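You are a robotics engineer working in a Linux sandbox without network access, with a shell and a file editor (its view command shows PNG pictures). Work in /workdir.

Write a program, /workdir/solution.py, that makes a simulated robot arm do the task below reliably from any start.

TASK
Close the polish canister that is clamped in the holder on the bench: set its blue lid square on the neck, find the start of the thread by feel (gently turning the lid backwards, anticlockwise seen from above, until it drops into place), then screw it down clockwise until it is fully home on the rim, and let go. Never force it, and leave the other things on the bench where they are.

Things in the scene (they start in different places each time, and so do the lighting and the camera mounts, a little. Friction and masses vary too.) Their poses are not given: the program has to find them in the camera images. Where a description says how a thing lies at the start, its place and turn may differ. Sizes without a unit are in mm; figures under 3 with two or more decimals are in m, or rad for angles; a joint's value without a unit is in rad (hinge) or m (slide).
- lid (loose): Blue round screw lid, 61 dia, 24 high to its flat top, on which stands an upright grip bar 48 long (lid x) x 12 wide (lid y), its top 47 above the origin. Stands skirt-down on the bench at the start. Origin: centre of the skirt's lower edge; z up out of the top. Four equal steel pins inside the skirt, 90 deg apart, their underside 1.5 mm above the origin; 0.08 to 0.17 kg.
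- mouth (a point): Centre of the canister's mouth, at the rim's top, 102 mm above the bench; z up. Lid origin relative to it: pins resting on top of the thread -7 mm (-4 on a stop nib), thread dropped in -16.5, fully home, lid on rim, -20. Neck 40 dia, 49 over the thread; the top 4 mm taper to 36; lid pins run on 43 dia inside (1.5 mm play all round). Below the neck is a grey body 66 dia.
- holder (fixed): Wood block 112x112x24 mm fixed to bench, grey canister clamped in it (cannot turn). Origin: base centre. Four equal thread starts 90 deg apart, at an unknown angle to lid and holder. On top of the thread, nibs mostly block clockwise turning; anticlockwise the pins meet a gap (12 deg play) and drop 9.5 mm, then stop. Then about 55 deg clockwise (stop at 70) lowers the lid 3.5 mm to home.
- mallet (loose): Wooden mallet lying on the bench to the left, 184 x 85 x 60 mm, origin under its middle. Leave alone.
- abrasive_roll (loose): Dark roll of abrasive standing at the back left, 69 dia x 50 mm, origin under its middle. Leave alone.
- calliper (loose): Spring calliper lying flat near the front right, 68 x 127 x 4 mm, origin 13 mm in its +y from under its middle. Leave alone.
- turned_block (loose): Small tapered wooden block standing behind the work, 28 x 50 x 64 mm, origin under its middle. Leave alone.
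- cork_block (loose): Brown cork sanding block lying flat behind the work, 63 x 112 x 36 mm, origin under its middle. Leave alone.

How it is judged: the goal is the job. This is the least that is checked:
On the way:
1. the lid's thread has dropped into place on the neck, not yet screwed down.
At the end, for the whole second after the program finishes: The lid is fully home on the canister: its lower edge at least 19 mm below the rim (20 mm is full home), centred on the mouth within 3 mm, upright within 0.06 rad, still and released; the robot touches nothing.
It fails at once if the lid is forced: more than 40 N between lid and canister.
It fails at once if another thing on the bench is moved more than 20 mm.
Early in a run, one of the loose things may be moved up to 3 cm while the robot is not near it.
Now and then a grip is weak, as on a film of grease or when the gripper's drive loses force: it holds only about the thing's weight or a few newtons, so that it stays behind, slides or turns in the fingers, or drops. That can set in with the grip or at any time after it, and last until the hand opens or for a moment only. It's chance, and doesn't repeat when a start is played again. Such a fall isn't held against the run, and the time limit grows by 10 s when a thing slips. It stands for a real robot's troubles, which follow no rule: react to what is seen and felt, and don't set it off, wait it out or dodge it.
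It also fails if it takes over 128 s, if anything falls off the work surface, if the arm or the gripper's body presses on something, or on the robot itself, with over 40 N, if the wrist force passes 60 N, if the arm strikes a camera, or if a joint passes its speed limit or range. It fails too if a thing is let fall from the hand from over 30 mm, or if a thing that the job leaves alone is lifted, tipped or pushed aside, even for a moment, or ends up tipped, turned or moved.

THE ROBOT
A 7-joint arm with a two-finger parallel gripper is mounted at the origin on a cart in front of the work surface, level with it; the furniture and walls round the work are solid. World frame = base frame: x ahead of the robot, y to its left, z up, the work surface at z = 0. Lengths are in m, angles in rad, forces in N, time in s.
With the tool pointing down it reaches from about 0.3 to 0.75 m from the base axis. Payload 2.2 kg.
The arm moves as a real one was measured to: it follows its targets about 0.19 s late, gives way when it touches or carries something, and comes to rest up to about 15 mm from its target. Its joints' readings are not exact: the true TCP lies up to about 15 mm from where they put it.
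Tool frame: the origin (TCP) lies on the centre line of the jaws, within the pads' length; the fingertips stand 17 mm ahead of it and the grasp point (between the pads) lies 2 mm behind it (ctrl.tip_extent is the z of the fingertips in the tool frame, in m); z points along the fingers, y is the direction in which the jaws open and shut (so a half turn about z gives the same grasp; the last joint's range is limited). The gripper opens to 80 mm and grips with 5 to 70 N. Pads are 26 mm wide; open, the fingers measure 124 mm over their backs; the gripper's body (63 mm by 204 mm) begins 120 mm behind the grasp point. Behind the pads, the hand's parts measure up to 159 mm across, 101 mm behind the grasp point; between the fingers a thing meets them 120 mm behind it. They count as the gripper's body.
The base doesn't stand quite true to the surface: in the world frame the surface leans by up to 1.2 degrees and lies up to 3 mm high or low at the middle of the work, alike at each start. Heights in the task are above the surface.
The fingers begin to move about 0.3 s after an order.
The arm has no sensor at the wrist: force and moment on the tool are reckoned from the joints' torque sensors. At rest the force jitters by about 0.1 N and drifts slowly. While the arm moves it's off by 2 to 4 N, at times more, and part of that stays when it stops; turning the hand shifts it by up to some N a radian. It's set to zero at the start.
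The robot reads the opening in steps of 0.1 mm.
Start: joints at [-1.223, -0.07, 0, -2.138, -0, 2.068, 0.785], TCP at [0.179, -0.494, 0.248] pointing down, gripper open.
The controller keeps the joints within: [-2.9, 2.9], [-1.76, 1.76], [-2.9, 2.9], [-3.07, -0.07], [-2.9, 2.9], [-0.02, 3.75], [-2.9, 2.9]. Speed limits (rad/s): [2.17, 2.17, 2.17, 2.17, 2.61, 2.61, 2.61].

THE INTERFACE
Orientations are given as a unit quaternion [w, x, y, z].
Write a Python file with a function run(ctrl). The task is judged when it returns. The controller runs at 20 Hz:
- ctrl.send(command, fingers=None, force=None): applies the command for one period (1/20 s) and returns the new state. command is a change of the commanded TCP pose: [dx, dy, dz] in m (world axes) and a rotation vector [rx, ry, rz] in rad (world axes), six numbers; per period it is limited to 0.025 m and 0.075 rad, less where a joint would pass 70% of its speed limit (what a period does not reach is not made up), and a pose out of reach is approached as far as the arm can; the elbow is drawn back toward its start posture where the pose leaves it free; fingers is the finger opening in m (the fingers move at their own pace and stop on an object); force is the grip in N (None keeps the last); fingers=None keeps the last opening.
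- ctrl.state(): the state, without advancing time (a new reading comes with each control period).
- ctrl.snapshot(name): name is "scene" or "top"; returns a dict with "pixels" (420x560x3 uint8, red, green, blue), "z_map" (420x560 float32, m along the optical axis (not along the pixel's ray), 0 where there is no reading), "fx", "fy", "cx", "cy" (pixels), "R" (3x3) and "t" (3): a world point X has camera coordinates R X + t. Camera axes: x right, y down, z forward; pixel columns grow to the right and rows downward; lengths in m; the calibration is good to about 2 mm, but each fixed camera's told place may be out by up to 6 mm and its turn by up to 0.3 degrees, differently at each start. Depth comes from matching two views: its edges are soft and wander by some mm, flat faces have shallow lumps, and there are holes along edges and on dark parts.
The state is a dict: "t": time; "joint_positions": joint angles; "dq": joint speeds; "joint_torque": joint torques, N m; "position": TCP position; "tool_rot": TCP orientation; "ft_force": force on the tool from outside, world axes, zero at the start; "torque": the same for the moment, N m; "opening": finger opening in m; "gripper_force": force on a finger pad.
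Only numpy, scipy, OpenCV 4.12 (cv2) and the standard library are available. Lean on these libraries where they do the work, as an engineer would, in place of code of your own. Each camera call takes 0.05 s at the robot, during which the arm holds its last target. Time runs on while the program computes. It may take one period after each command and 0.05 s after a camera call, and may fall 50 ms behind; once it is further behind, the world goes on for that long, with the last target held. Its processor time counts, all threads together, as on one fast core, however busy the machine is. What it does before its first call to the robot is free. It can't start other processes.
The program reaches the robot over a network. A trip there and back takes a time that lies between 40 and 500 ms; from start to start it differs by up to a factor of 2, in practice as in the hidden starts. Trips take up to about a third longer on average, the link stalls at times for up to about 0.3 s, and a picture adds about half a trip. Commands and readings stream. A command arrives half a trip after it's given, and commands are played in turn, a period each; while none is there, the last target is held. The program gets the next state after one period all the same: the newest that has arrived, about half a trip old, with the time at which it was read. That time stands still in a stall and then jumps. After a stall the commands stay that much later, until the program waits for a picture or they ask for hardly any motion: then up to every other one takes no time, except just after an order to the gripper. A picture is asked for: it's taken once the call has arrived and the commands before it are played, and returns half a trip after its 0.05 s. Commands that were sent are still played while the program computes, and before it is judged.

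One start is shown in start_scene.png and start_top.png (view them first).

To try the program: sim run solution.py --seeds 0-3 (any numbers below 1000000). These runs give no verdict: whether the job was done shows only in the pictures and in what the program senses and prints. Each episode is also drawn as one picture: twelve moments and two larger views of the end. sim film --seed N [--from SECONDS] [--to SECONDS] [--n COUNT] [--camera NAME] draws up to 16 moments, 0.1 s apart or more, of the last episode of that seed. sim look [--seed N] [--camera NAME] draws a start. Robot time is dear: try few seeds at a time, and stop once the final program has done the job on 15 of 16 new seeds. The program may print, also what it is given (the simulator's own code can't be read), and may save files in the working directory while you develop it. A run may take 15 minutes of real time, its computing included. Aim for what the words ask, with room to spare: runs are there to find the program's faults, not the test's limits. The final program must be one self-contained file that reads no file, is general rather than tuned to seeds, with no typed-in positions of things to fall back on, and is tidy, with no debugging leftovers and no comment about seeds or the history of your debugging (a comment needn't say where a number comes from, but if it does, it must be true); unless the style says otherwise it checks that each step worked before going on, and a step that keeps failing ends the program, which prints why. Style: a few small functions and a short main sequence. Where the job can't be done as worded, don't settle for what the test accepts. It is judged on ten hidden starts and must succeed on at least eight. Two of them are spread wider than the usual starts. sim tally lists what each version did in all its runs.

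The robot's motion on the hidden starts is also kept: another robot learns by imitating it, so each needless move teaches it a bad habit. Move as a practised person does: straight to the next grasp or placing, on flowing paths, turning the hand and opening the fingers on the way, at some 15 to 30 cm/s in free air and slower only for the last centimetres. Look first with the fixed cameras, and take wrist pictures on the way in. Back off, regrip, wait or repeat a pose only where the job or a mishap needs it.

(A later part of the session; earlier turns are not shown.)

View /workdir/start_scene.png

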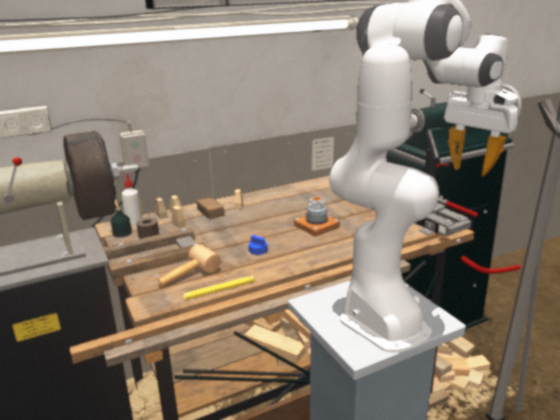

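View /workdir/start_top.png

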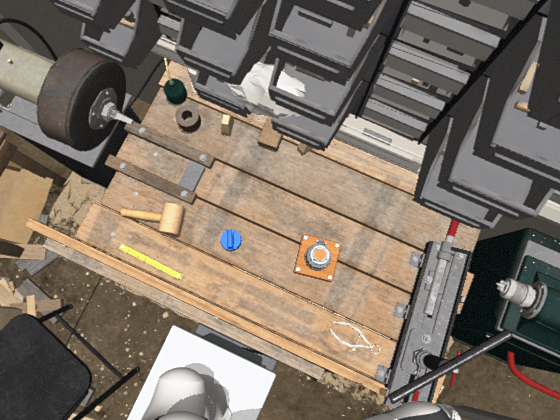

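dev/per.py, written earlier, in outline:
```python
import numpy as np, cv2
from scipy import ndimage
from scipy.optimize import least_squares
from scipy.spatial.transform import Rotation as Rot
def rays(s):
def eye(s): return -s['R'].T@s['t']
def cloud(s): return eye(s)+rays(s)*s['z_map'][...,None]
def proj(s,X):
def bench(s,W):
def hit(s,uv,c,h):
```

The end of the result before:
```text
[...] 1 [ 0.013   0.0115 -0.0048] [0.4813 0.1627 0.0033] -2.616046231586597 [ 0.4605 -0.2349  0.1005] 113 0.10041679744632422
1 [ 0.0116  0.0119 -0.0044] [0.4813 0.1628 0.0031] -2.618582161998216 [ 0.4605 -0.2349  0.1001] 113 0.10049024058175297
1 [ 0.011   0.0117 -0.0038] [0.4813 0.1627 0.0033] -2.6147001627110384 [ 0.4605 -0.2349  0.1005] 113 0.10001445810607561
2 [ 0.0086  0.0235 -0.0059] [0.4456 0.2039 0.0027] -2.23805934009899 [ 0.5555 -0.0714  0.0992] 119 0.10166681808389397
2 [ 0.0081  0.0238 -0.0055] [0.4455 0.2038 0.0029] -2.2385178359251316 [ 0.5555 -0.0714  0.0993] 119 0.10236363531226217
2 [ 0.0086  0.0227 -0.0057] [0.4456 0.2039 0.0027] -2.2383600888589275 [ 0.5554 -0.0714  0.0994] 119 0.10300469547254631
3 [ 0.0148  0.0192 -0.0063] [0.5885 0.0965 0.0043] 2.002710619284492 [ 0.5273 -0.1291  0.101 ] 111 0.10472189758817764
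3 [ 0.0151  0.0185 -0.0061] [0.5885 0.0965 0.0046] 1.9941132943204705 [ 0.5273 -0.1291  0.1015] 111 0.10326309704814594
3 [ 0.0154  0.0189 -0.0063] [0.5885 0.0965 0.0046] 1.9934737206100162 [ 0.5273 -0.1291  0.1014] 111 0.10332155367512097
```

```bash
cd /workdir; sim run dev/x.py --seeds 0-1; mv log*.pkl dev/; ls pics
cat > dev/crop.py <<'E'
import sys; sys.path.insert(0,'dev')
from per import *; import pickle
def crops(fs,out,r=40,sc=3):
  rows=[]
  for f in fs:
    log,pics=pickle.load(open(f,'rb'))[:2]
    for cam in ('scene','top'):
        row=[]
        for tag,n,s,st in pics:
            if n!=cam: continue
            u,v=proj(s,st['position']); I=np.pad(s['pixels'],((200,200),(200,200),(0,0))); ui,vi=int(u)+200,int(v)+200
            im=cv2.resize(I[vi-r:vi+r,ui-r:ui+r,::-1],None,fx=sc,fy=sc,interpolation=cv2.INTER_CUBIC)
            cv2.circle(im,(int((r+u%1+.5)*sc),int((r+v%1+.5)*sc)),2,(0,0,255),-1); cv2.putText(im,tag,(2,12),0,.5,(0,255,0)); row.append(im)
        if row: rows.append(np.hstack(row))
  w=max(x.shape[1] for x in rows); cv2.imwrite(out,np.vstack([np.pad(x,((0,0),(0,w-x.shape[1]),(0,0))) for x in rows]))
if __name__=='__main__': crops(sys.argv[1:],'dev/a.png',r=33)
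E
python3 dev/crop.py dev/log0.pkl dev/log1.pkl
```

View /workdir/dev/a.png

```text
seed 0: ran (39.22 s)
  peaks (forces smoothed over 0.04 s; joint_speed as a share of its limit): {'wrist_N': 10.58, 'joint_speed': 0.42}
  printed:
    [0.56133095 0.13767176 0.00225528] 0.5477931919292061 [ 0.51316555 -0.1513618   0.09872131]
seed 1: ran (45.19 s, 0.1 s of it while the program computed)
  peaks (forces smoothed over 0.04 s; joint_speed as a share of its limit): {'wrist_N': 13.38, 'joint_speed': 0.42}
  printed:
    [0.44557358 0.2039183  0.00253834] 0.8993031350620926 [ 0.55549076 -0.07142639  0.09916031]
seed 0 drawn, picture: /workdir/pics/film_6_0.png
seed 1 drawn, picture: /workdir/pics/film_6_1.png
2 run
film_6_0.png
film_6_1.png
```

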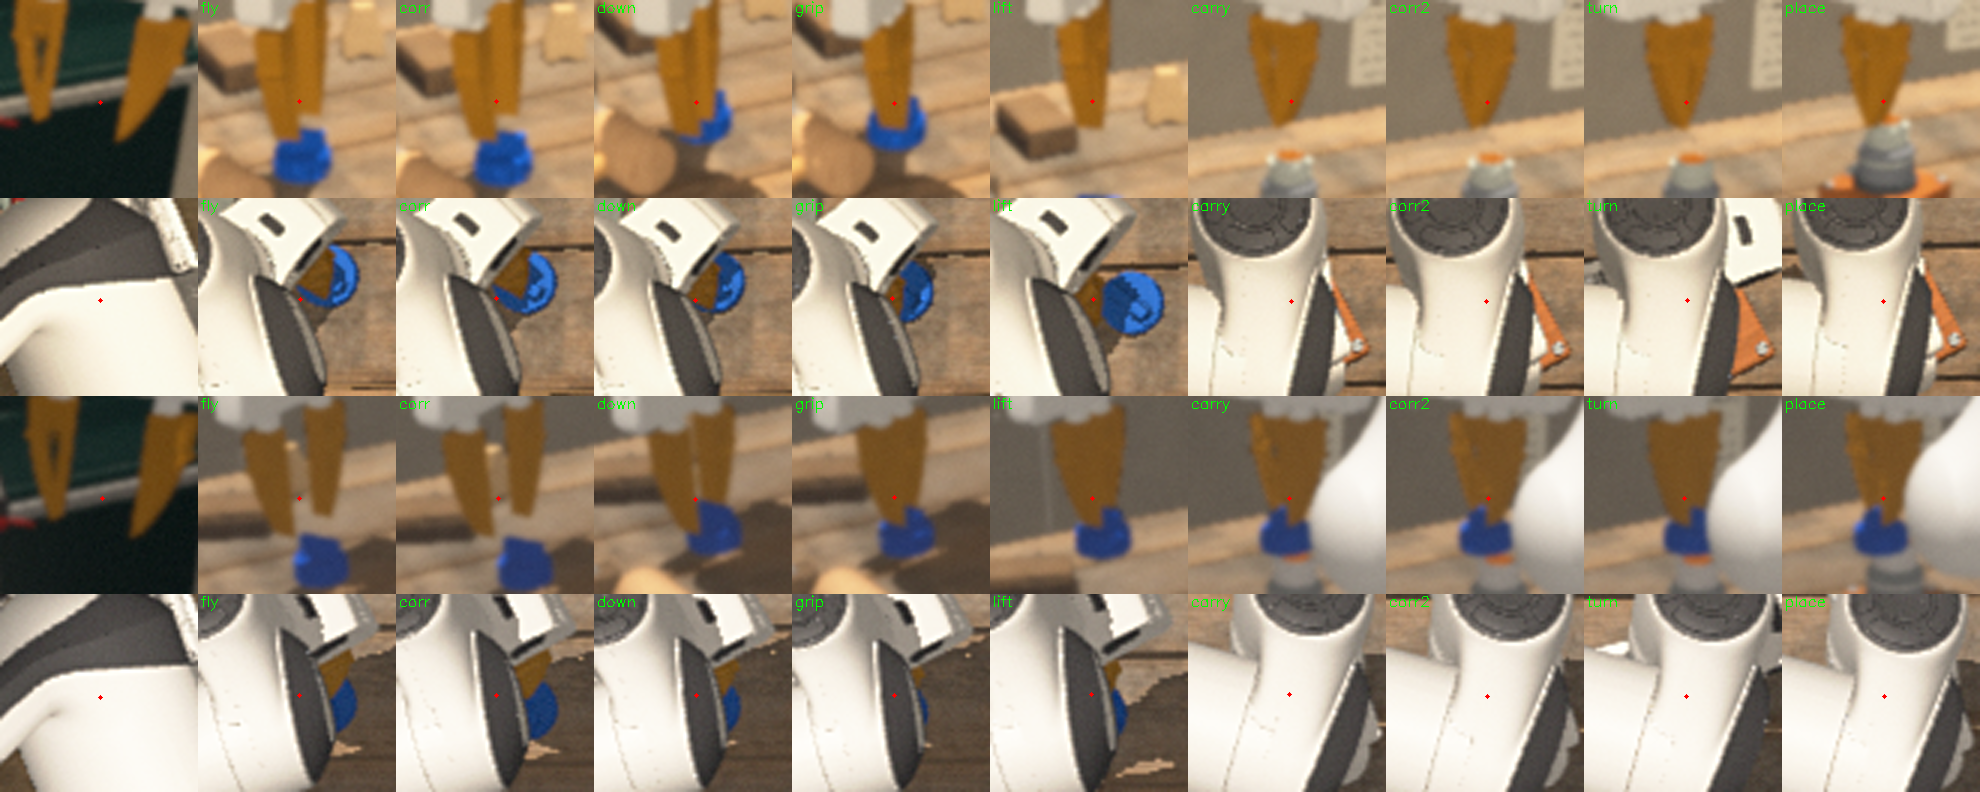

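```bash
cd /workdir; cat > dev/plot.py <<'E'
import sys,pickle,numpy as np,cv2
from scipy.spatial.transform import Rotation as Rot
COL=[(0,0,220),(0,150,0),(220,0,0),(0,0,0),(200,0,200),(0,160,200),(150,150,0)]
def plot(t,series,tags,out,W=1900,H=170):
    ims=[]
    for name,Y in series:
        Y=np.array(Y).reshape(len(t),-1); im=np.full((H,W,3),255,'u1'); lo,hi=np.nanmin(Y),np.nanmax(Y)+1e-9
        X=(60+(t-t[0])/(t[-1]-t[0])*(W-70)).astype(int); f=lambda y:((hi-y)/(hi-lo)*(H-20)+10)
        st=10**np.floor(np.log10((hi-lo)/2.5)); st*= 5 if (hi-lo)/st>15 else 2 if (hi-lo)/st>8 else 1
        for g in np.arange(np.ceil(lo/st)*st,hi,st):
            cv2.line(im,(60,int(f(g))),(W,int(f(g))),(220,220,220)); cv2.putText(im,'%.4g'%round(g,6),(2,int(f(g))+4),0,.4,(0,0,0))
        for i in range(len(t)):
            if i==0 or tags[i]!=tags[i-1]: cv2.line(im,(X[i],0),(X[i],H),(180,180,180)); cv2.putText(im,'%s %.1f'%(tags[i],t[i]),(X[i]+2,H-3),0,.4,(90,90,90))
        for j in range(Y.shape[1]): cv2.polylines(im,[np.c_[X,f(Y[:,j])].astype('i4')],False,COL[j],1,cv2.LINE_AA)
        cv2.putText(im,name,(70,14),0,.5,(0,0,0)); im[-1]=0; ims.append(im)
    cv2.imwrite(out,np.vstack(ims))
if __name__=='__main__':
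    log=pickle.load(open(sys.argv[1],'rb'))[0]
    if len(sys.argv)>3: log=[l for l in log if float(sys.argv[2])<=l['t']<=float(sys.argv[3])]
    g=lambda k:np.array([l[k] for l in log]); t=g('t')
    R=Rot.from_quat(g('tool_rot'),scalar_first=True); C=Rot.from_quat(g('cR'))
    plot(t,[('z, cz mm',np.c_[g('position')[:,2],g('cp')[:,2]]*1e3),('xy - last mm',np.clip((g('position')-g('position')[-1])[:,:2]*1e3,-25,25)),('pos-cmd mm',np.clip((g('position')-g('cp'))*1e3,-20,20)),('rot err deg',np.clip(np.degrees((R*C.inv()).as_rotvec()),-12,12)),('yaw',np.degrees(np.c_[np.unwrap(R.as_euler('xyz')[:,2]),np.unwrap(C.as_euler('xyz')[:,2])])),('F',g('ft_force')),('M',g('torque')),('open,gripF',np.c_[g('opening')*1e3,g('gripper_force')])],g('tag'),sys.argv[4] if len(sys.argv)>4 else 'dev/a.png')
E
python3 dev/plot.py dev/log0.pkl 0 99 dev/a.png;python3 dev/plot.py dev/log1.pkl 0 99 dev/b.png
```

View /workdir/dev/a.png

View /workdir/dev/b.png

View /workdir/pics/film_6_0.png

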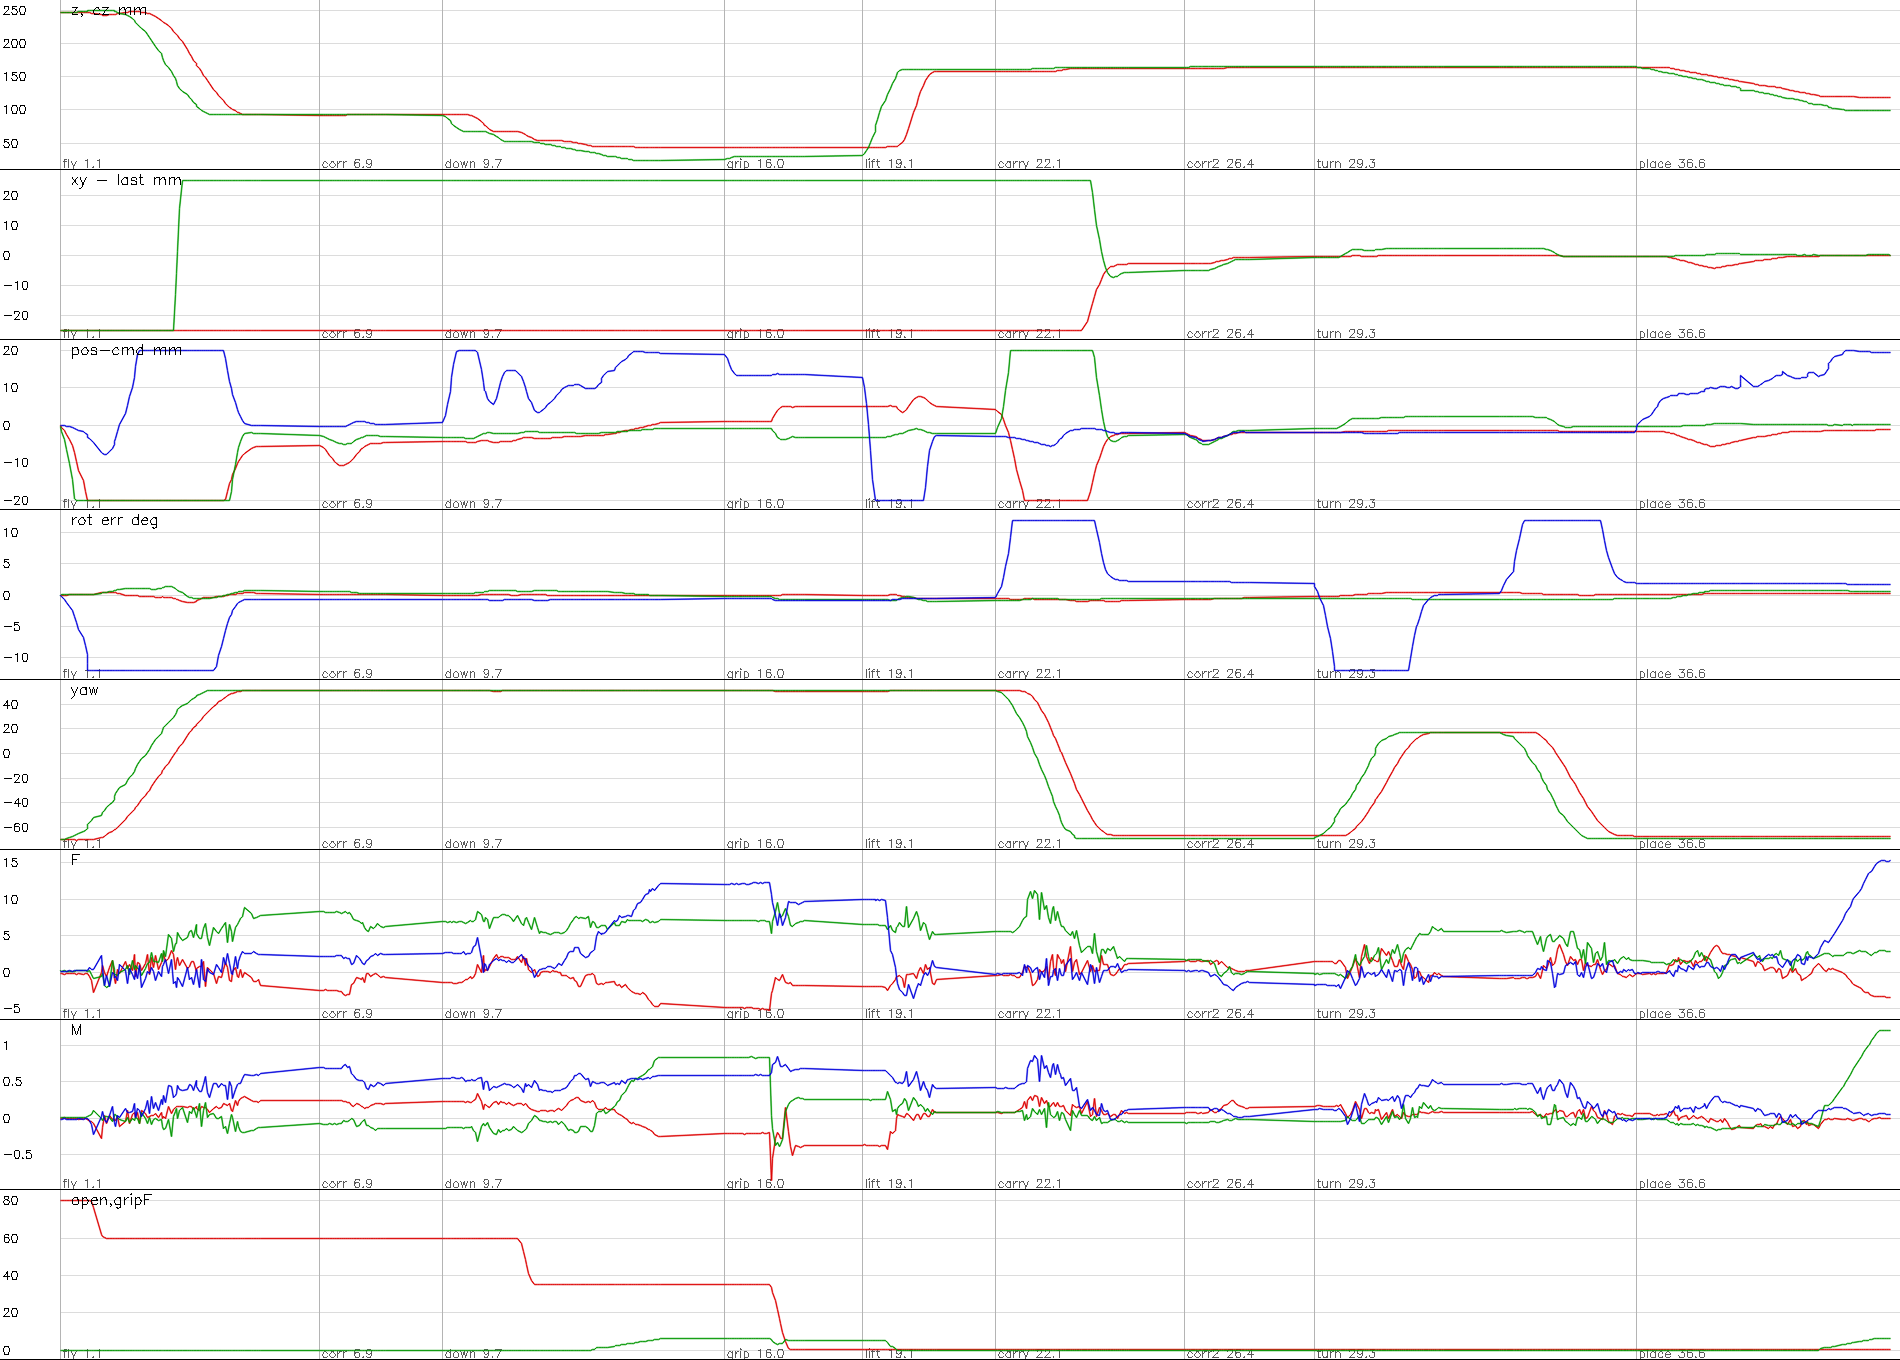

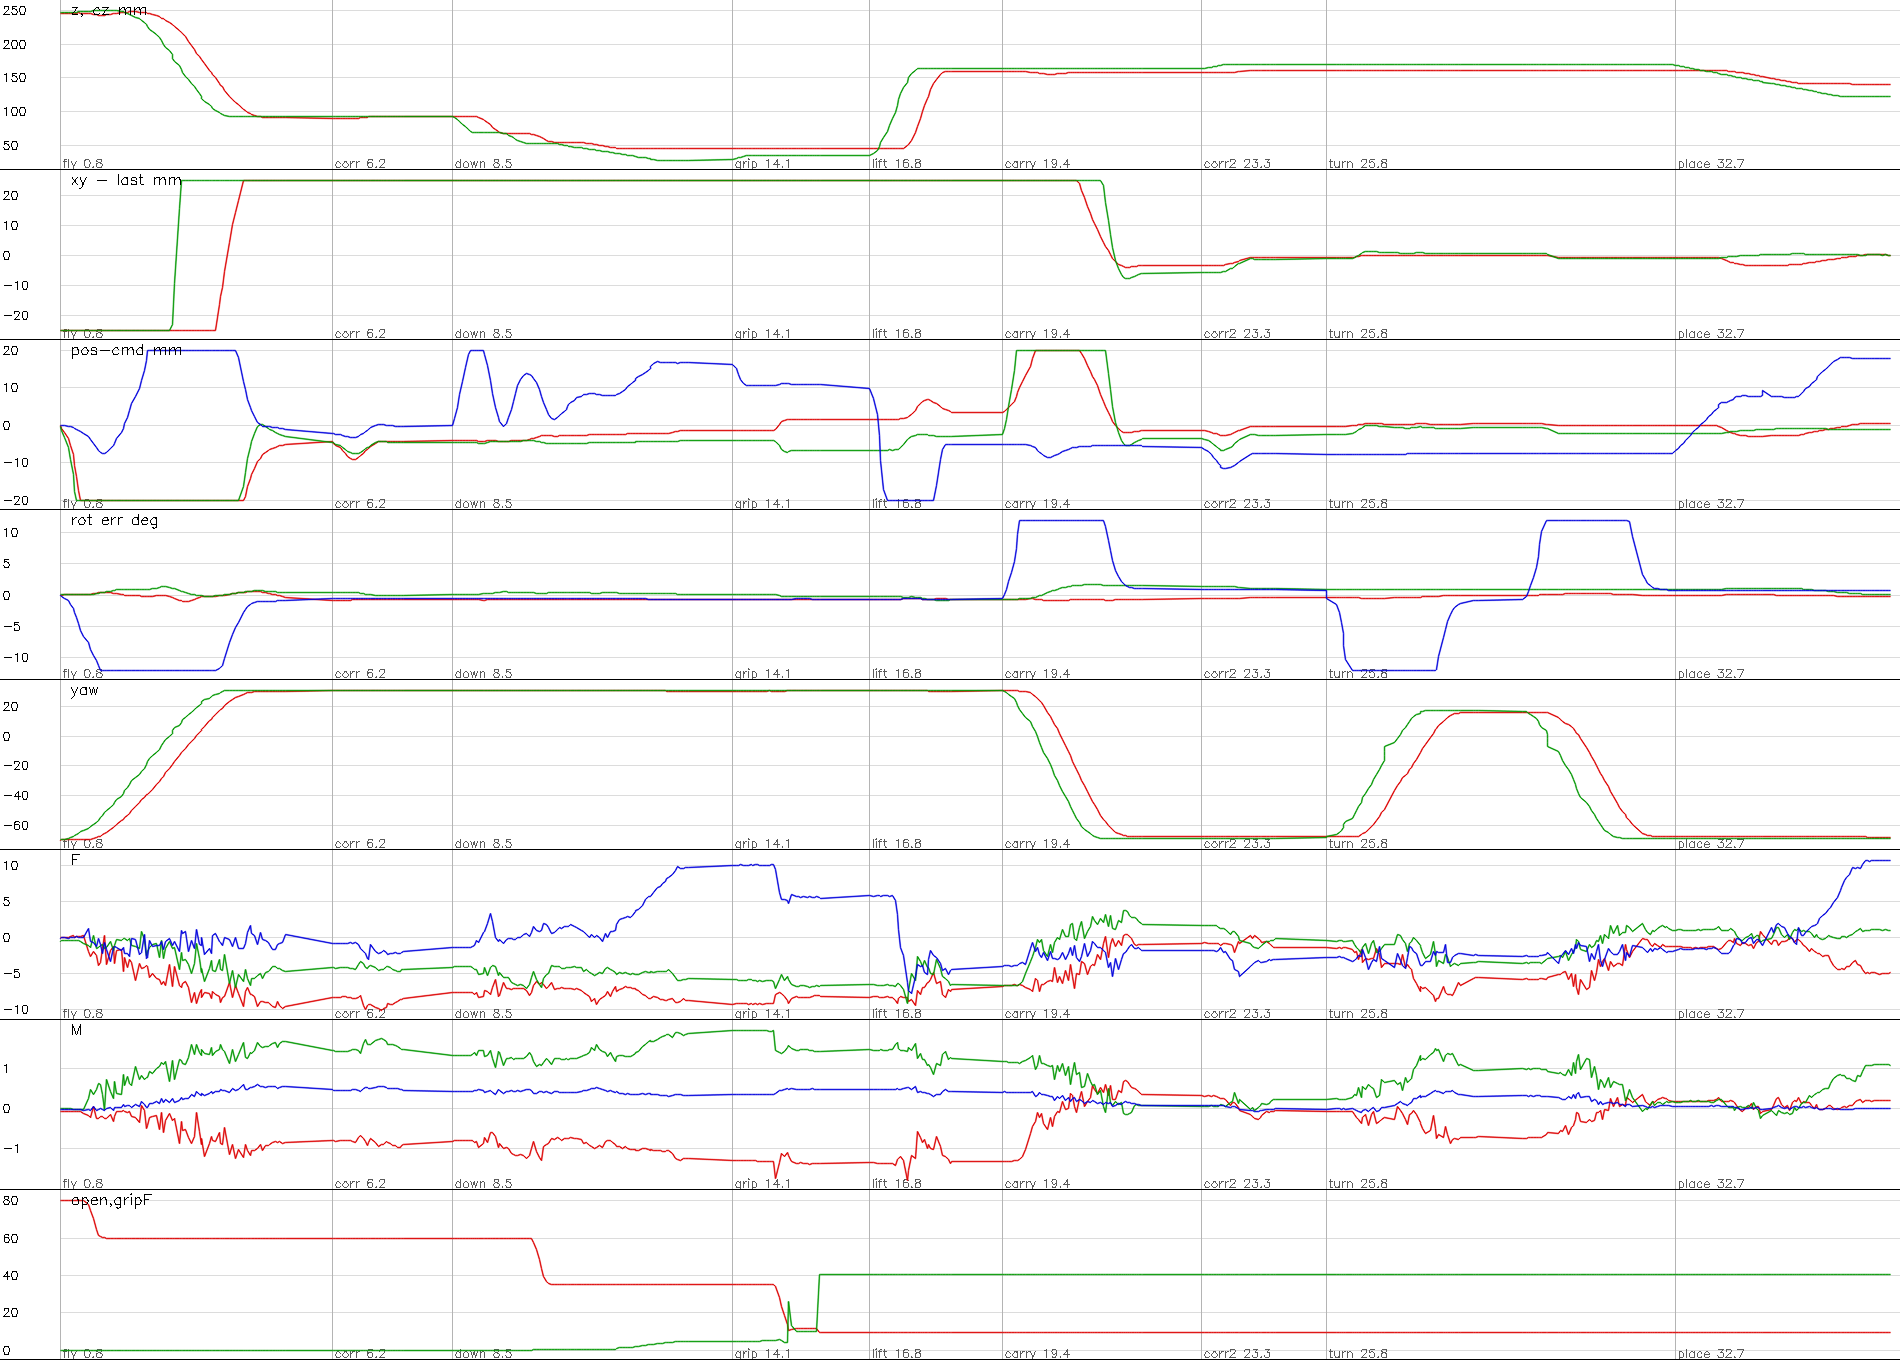

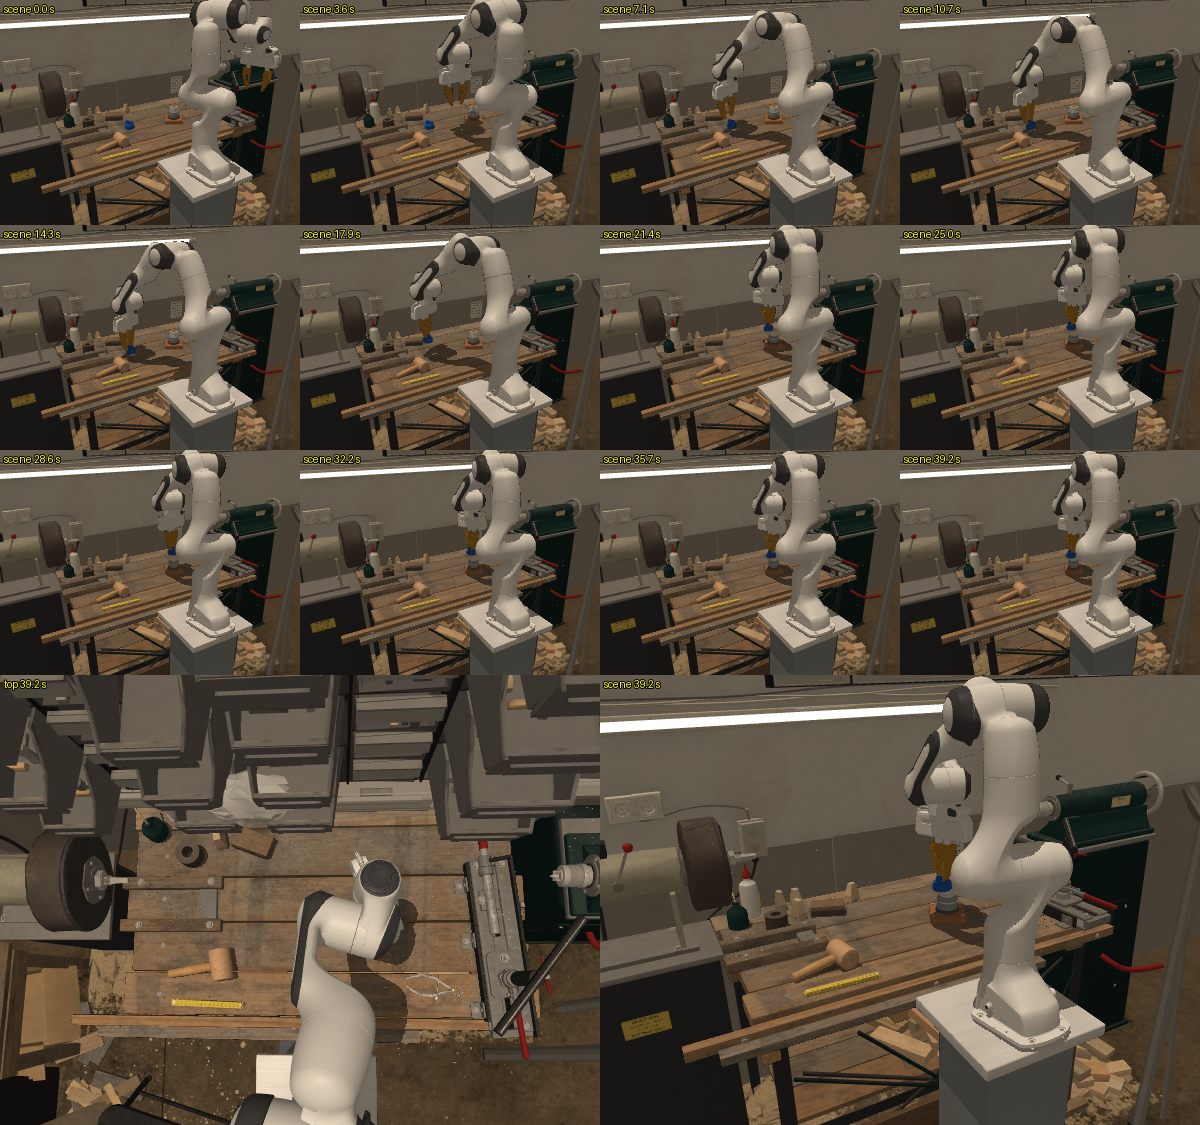

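```bash
cd /workdir; sim film --seed 1 --from 15.5 --to 20.5 --n 8; python3 - <<'E'
import sys; sys.path.insert(0,'dev')
from crop import *
np.set_printoptions(precision=4,suppress=True,linewidth=200)
log,pics=pickle.load(open('dev/log0.pkl','rb'))
rows=[]
for cam in ('scene','top'):
  row=[]
  for tag,n,s,st in pics[:12]:
    if n!=cam: continue
    u,v=proj(s,[.4456,.2039,.03]).astype(int); r=22
    row.append(cv2.resize(s['pixels'][v-r:v+r,u-r:u+r,::-1],None,fx=7,fy=7,interpolation=cv2.INTER_CUBIC))
  rows.append(np.hstack(row))
cv2.imwrite('dev/a.png',np.vstack(rows))
for l in log:
    if 16.8<l['t']<17.8: print(round(l['t'],2),l['position'],l['opening'],l['gripper_force'],l['ft_force'])
E
```

View /workdir/dev/a.png

```text
picture: /workdir/pics/part_0_1.png
16.84 [0.4521 0.2054 0.0436] 0.035032 5.950121536734514 [-5.0436  7.0755 12.2759]
16.89 [0.4521 0.2054 0.0436] 0.035032 5.952667645033216 [-4.9524  7.1071 12.2006]
16.94 [0.4521 0.2054 0.0436] 0.035032 5.954815701115876 [-5.077   7.0965 12.3095]
16.99 [0.4521 0.2054 0.0436] 0.035032 5.957799886527937 [-5.1205  7.0079 12.274 ]
17.04 [0.4521 0.2054 0.0436] 0.035032 5.960194069339195 [-5.1617  6.9665 12.3157]
17.09 [0.4523 0.2052 0.0436] 0.033408 5.445111816516146 [-2.8525  5.3086 10.6764]
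17.12 [0.453  0.2048 0.0438] 0.030972 4.5322504854993895 [-2.5019  7.0072  9.5463]
17.18 [0.4542 0.2038 0.044 ] 0.026564 3.3914038860893925 [-0.7324  8.3453  7.7369]
17.23 [0.4551 0.203  0.044 ] 0.021808 3.0799417587877542 [-0.9641  9.5702  6.3727]
17.27 [0.4557 0.2025 0.0439] 0.01682 3.5099931872537127 [-1.0631  8.0491  8.0625]
17.3 [0.4559 0.2024 0.0439] 0.014384000000000001 3.5809513817730476 [-0.9002  7.4654  7.7544]
17.35 [0.4562 0.2022 0.0439] 0.009396 3.41002869427939 [-0.2734  7.7471  6.3817]
17.4 [0.4563 0.2022 0.0439] 0.0044080000000000005 5.628065266887461 [-1.3617  8.7333  7.4931]
17.48 [0.4562 0.2027 0.0439] 0.000928 4.895061815923327 [-1.5853  7.6403  9.7087]
17.52 [0.4561 0.2029 0.0439] 0.000464 4.888480463921496 [-1.4412  6.39    9.5464]
17.57 [0.456  0.203  0.0439] 0.000464 4.870238753712783 [-1.7416  6.2711  9.5623]
17.64 [0.4561 0.2029 0.0439] 0.000464 4.8894909306773116 [-1.8103  6.7607  9.548 ]
17.69 [0.4561 0.2029 0.0439] 0.000464 4.878050351871934 [-1.7869  6.81    9.3569]
17.74 [0.4561 0.2029 0.0439] 0.000464 4.864763247505834 [-1.7998  6.9157  9.4737]
17.79 [0.4561 0.2029 0.0439] 0.000464 4.861960051018741 [-1.7693  7.0008  9.5597]
```

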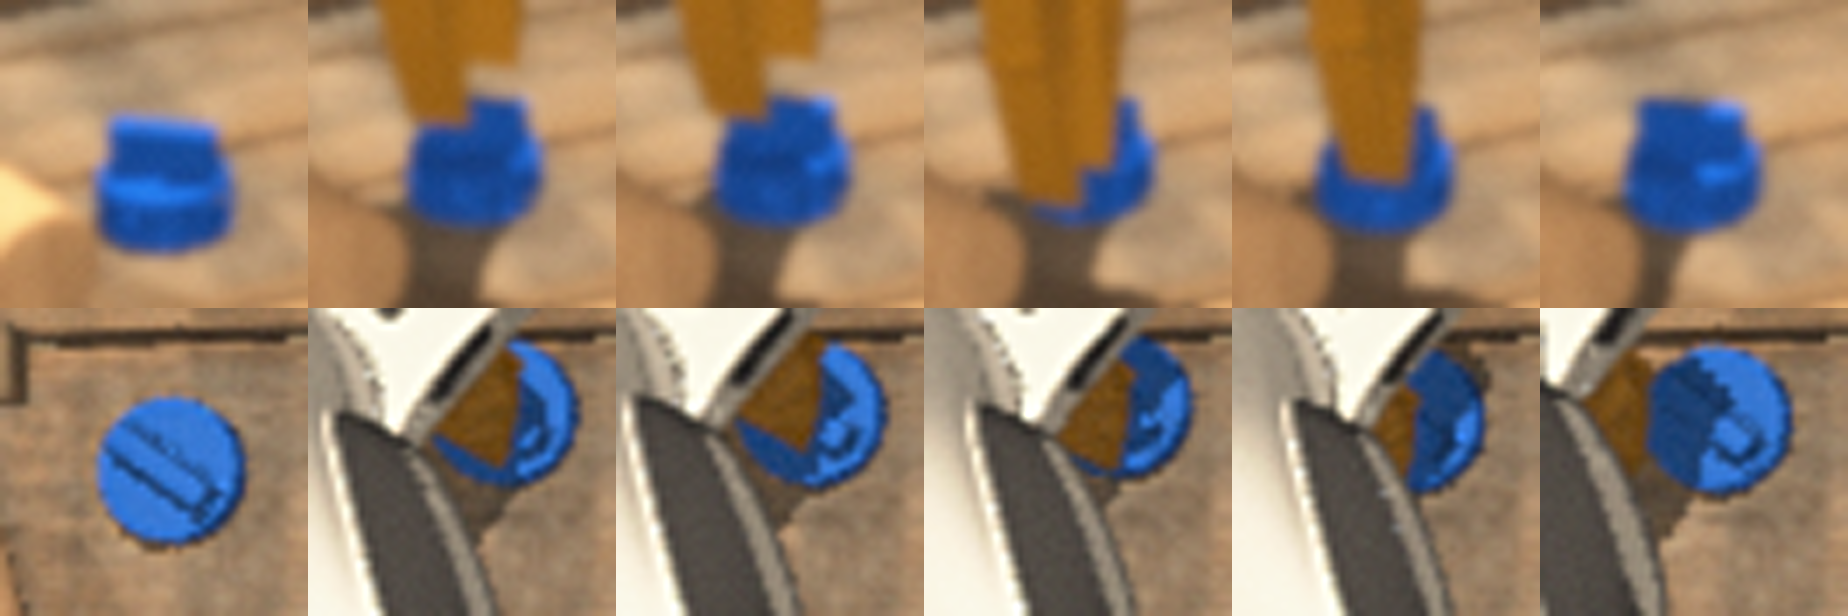

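```bash
cd /workdir; cat > dev/kin.py <<'E'
import numpy as np
from scipy.spatial.transform import Rotation as Rot
DH=[(0,.333,0),(0,0,-1),(0,.316,1),(.0825,0,1),(-.0825,.384,-1),(0,0,1),(.088,0,1)]
def frames(q):
    T=np.eye(4); out=[]
    for (a,d,al),th in zip(DH,q):
        A=np.eye(4); A[:3,:3]=Rot.from_euler('XZ',[al*np.pi/2,th]).as_matrix(); A[:3,3]=[a,-np.sin(al*np.pi/2)*d,np.cos(al*np.pi/2)*d]
        T=T@A; out.append(T)
    return out
def jac(q,p):
    return np.array([np.r_[np.cross(T[:3,2],p-T[:3,3]),T[:3,2]] for T in frames(q)]).T
E
python3 - <<'E'
import sys; sys.path.insert(0,'dev')
from crop import *; from kin import *; from plot import plot
np.set_printoptions(precision=4,suppress=True,linewidth=200)
ims=[]
for k in (0,1):
  log,pics=pickle.load(open(f'dev/log{k}.pkl','rb'))
  for l in log[::150]:
    T=frames(l['joint_positions'])[-1]; print(T[:3,:3].T@(l['position']-T[:3,3]), (Rot.from_matrix(T[:3,:3]).inv()*Rot.from_quat(l['tool_rot'],scalar_first=True)).as_rotvec(), l['joint_positions'])
  g=lambda k:np.array([l[k] for l in log]); F=g('ft_force'); M=g('torque')
  m=np.isin(g('tag'),['place','turn','carry'])
  dF=np.diff(F[m],axis=0); dM=np.diff(M[m],axis=0); c=np.linalg.lstsq(dF,dM,rcond=None)[0]; print(c.T,(dM-dF@c).std(0),dM.std(0))
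  tau=np.array([jac(l['joint_positions'],l['position']).T@np.r_[l['ft_force'],l['torque']-np.cross([0,0,-.2],l['ft_force'])] for l in log])
  plot(g('t'),[('F',F),('M at tcp (.1)',M-np.cross([0,0,-.1],F)),('M at tcp (.2)',M-np.cross([0,0,-.2],F)),('tau567',g('joint_torque')[:,4:]-g('joint_torque')[0,4:])],g('tag'),f'dev/c{k}.png')
  ims.append(np.hstack([s['pixels'][60:300,120:420,::-1] for tag,n,s,st in pics if n=='top' and tag in('corr','grip','lift','corr2','turn','place')]))
cv2.imwrite('dev/a.png',np.vstack(ims)); cv2.imwrite('dev/b.png',np.vstack([cv2.imread(f'dev/c{k}.png') for k in (0,1)]))
E
```

View /workdir/dev/a.png

View /workdir/dev/b.png

```text
[-0.     -0.      0.2953] [ 0.    -0.    -0.785] [-1.223  -0.0664  0.     -2.1376  0.      2.0678  0.785 ]
[-0.     -0.      0.2953] [ 0.     0.    -0.785] [ 0.294   0.1329  0.1301 -2.416  -0.0211  2.5366  0.3398]
[-0.     -0.      0.2953] [ 0.     0.    -0.785] [ 0.4039 -0.0395  0.0193 -2.357  -0.0186  2.3281  0.3372]
[-0.     -0.      0.2953] [ 0.    -0.    -0.785] [-0.131   0.118   0.0092 -2.1363  0.0089  2.2653  0.3556]
[-0.      0.      0.2953] [ 0.    -0.    -0.785] [-0.101   0.2014 -0.0228 -2.1466  0.0089  2.3373  1.8252]
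[[ 0.0019  0.0327 -0.038 ]
 [-0.0338  0.0009 -0.0438]
 [ 0.0461  0.0491 -0.0009]] [0.0324 0.0354 0.0359] [0.0513 0.0574 0.0642]
[-0.     -0.      0.2953] [ 0.    -0.    -0.785] [-1.223  -0.0664  0.     -2.1376 -0.      2.0678  0.785 ]
[ 0.     -0.      0.2953] [ 0.     0.    -0.785] [ 0.1406  0.342   0.1029 -2.0998 -0.0696  2.4291  0.5385]
[-0.     -0.      0.2953] [ 0.    -0.    -0.785] [ 0.2192  0.1935 -0.0206 -2.0527 -0.0119  2.2474  0.5899]
[-0.     -0.      0.2953] [ 0.     0.    -0.785] [-0.2563  0.0722 -0.0256 -2.1978 -0.0039  2.256   0.3289]
[[ 0.0019  0.1714  0.0266]
 [-0.1709 -0.0032 -0.0229]
 [-0.031   0.027  -0.0047]] [0.0175 0.0215 0.0207] [0.1257 0.1411 0.0361]
```

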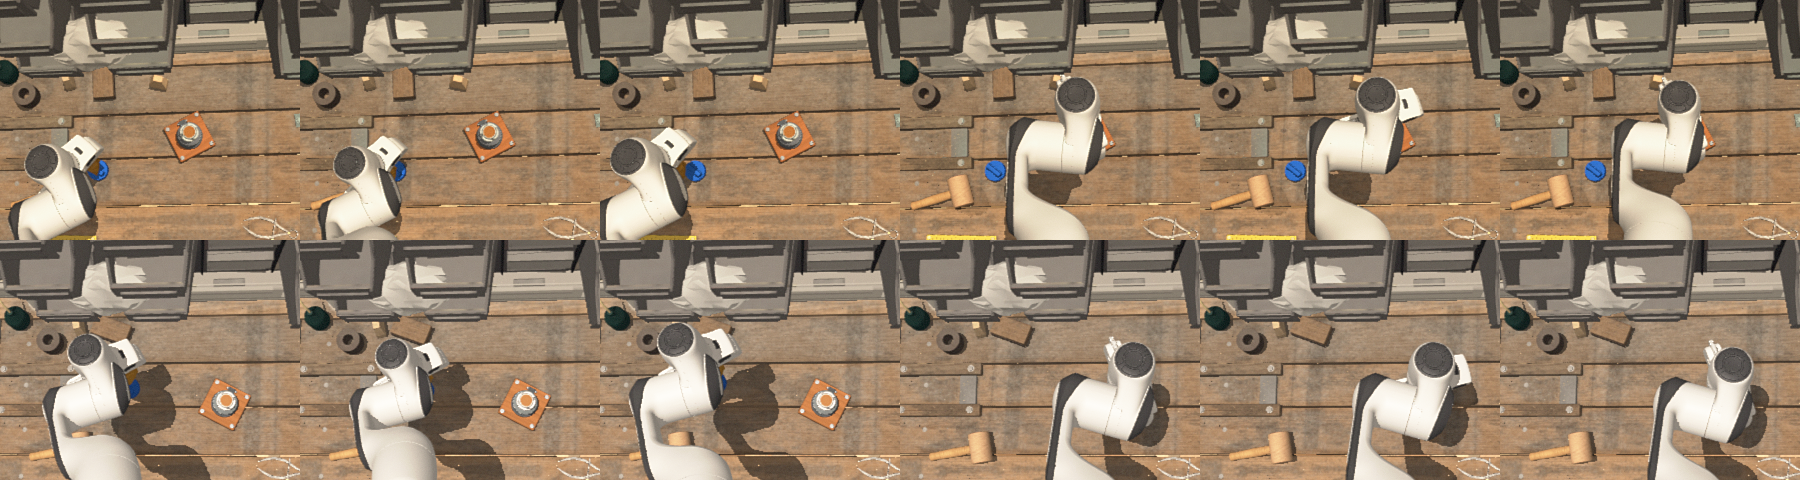

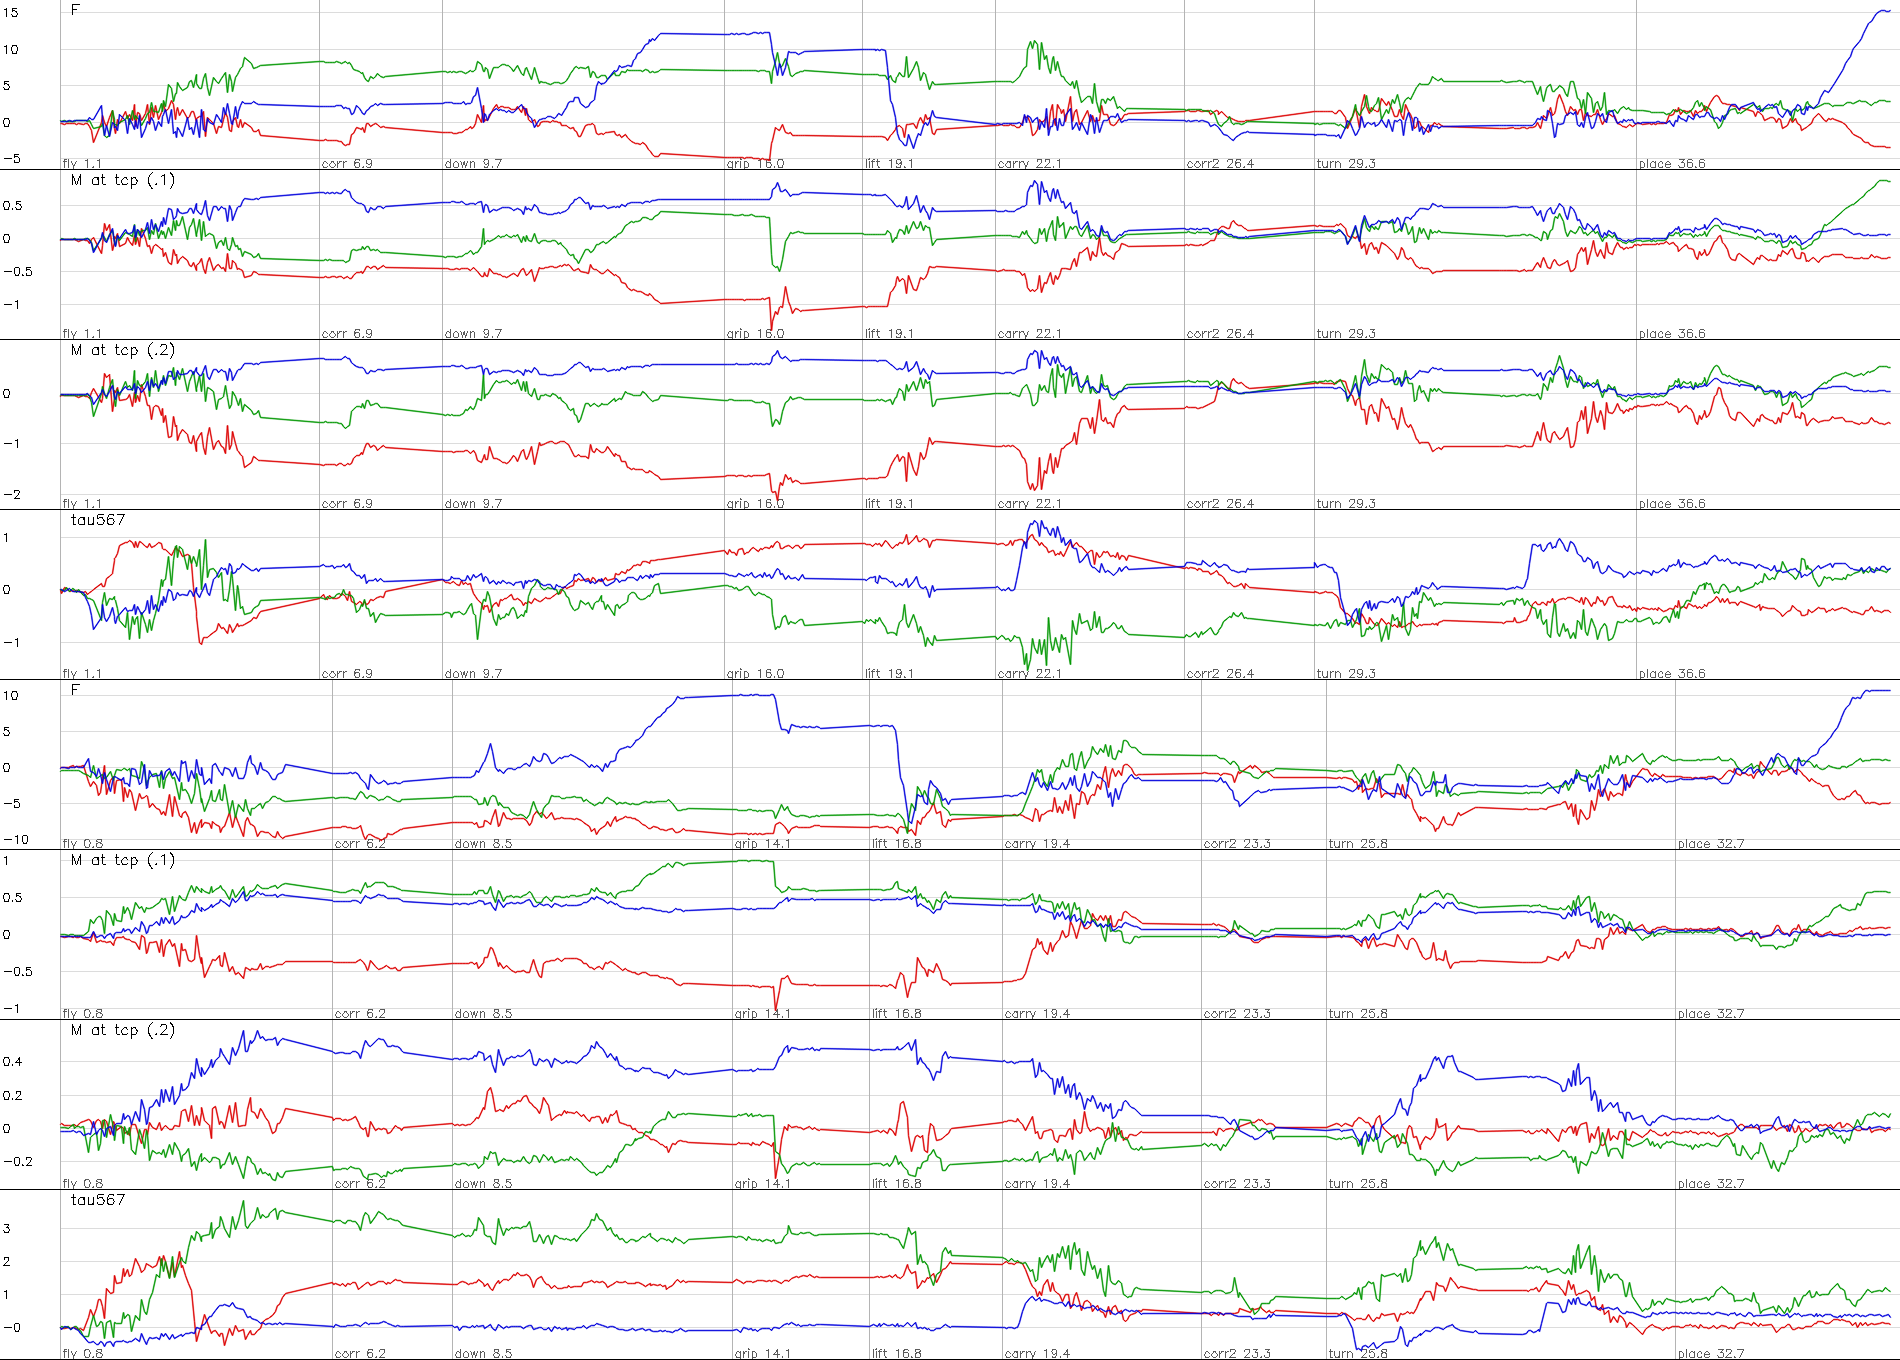

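```bash
cd /workdir; python3 - <<'E'
import sys; sys.path.insert(0,'dev')
from crop import *; from kin import *
np.set_printoptions(precision=4,suppress=True,linewidth=200)
rows=[]
for k in (0,1):
  log,pics=pickle.load(open(f'dev/log{k}.pkl','rb')); row=[];row2=[]
  for tag,n,s,st in pics[2:]:
    if n!='top':continue
    ax=Rot.from_quat(st['tool_rot'],scalar_first=True).apply([0,0,1]); P=st['position']-ax*.375
    u,v=proj(s,P).astype(int); r=32
    row.append(cv2.resize(s['pixels'][v-r:v+r,u-r:u+r,::-1],None,fx=5,fy=5,interpolation=cv2.INTER_NEAREST))
    W=cloud(s)[v-9:v+9,u-9:u+9]; ok=s['z_map'][v-9:v+9,u-9:u+9]>0
    print(k,tag,ok.mean(),np.median(W[ok][:,2])-st['position'][2])
  rows.append(np.hstack(row[::2]))
cv2.imwrite('dev/a.png',np.vstack(rows))
E
```

View /workdir/dev/a.png

```text
0 fly 0.9629629629629629 0.3673026304202919
0 corr 0.9876543209876543 0.36784888004779626
0 down 0.9753086419753086 0.3690081141416834
0 grip 0.9753086419753086 0.3676600655297808
0 lift 0.9969135802469136 0.36736199483070675
0 carry 1.0 0.36640792839094194
0 corr2 0.9969135802469136 0.365856343267741
0 turn 1.0 0.36656378528750855
0 place 0.9938271604938271 0.36700361868490927
1 fly 0.9969135802469136 0.36956359991299037
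1 corr 0.9969135802469136 0.3698599571666332
1 down 0.9876543209876543 0.37047541466281336
1 grip 0.9660493827160493 0.36985798256627367
1 lift 0.9907407407407407 0.370609435317687
1 carry 0.9969135802469136 0.36927688734515296
1 corr2 1.0 0.3694630252249754
1 turn 1.0 0.3693862754074797
1 place 0.9907407407407407 0.36996449521522495
```

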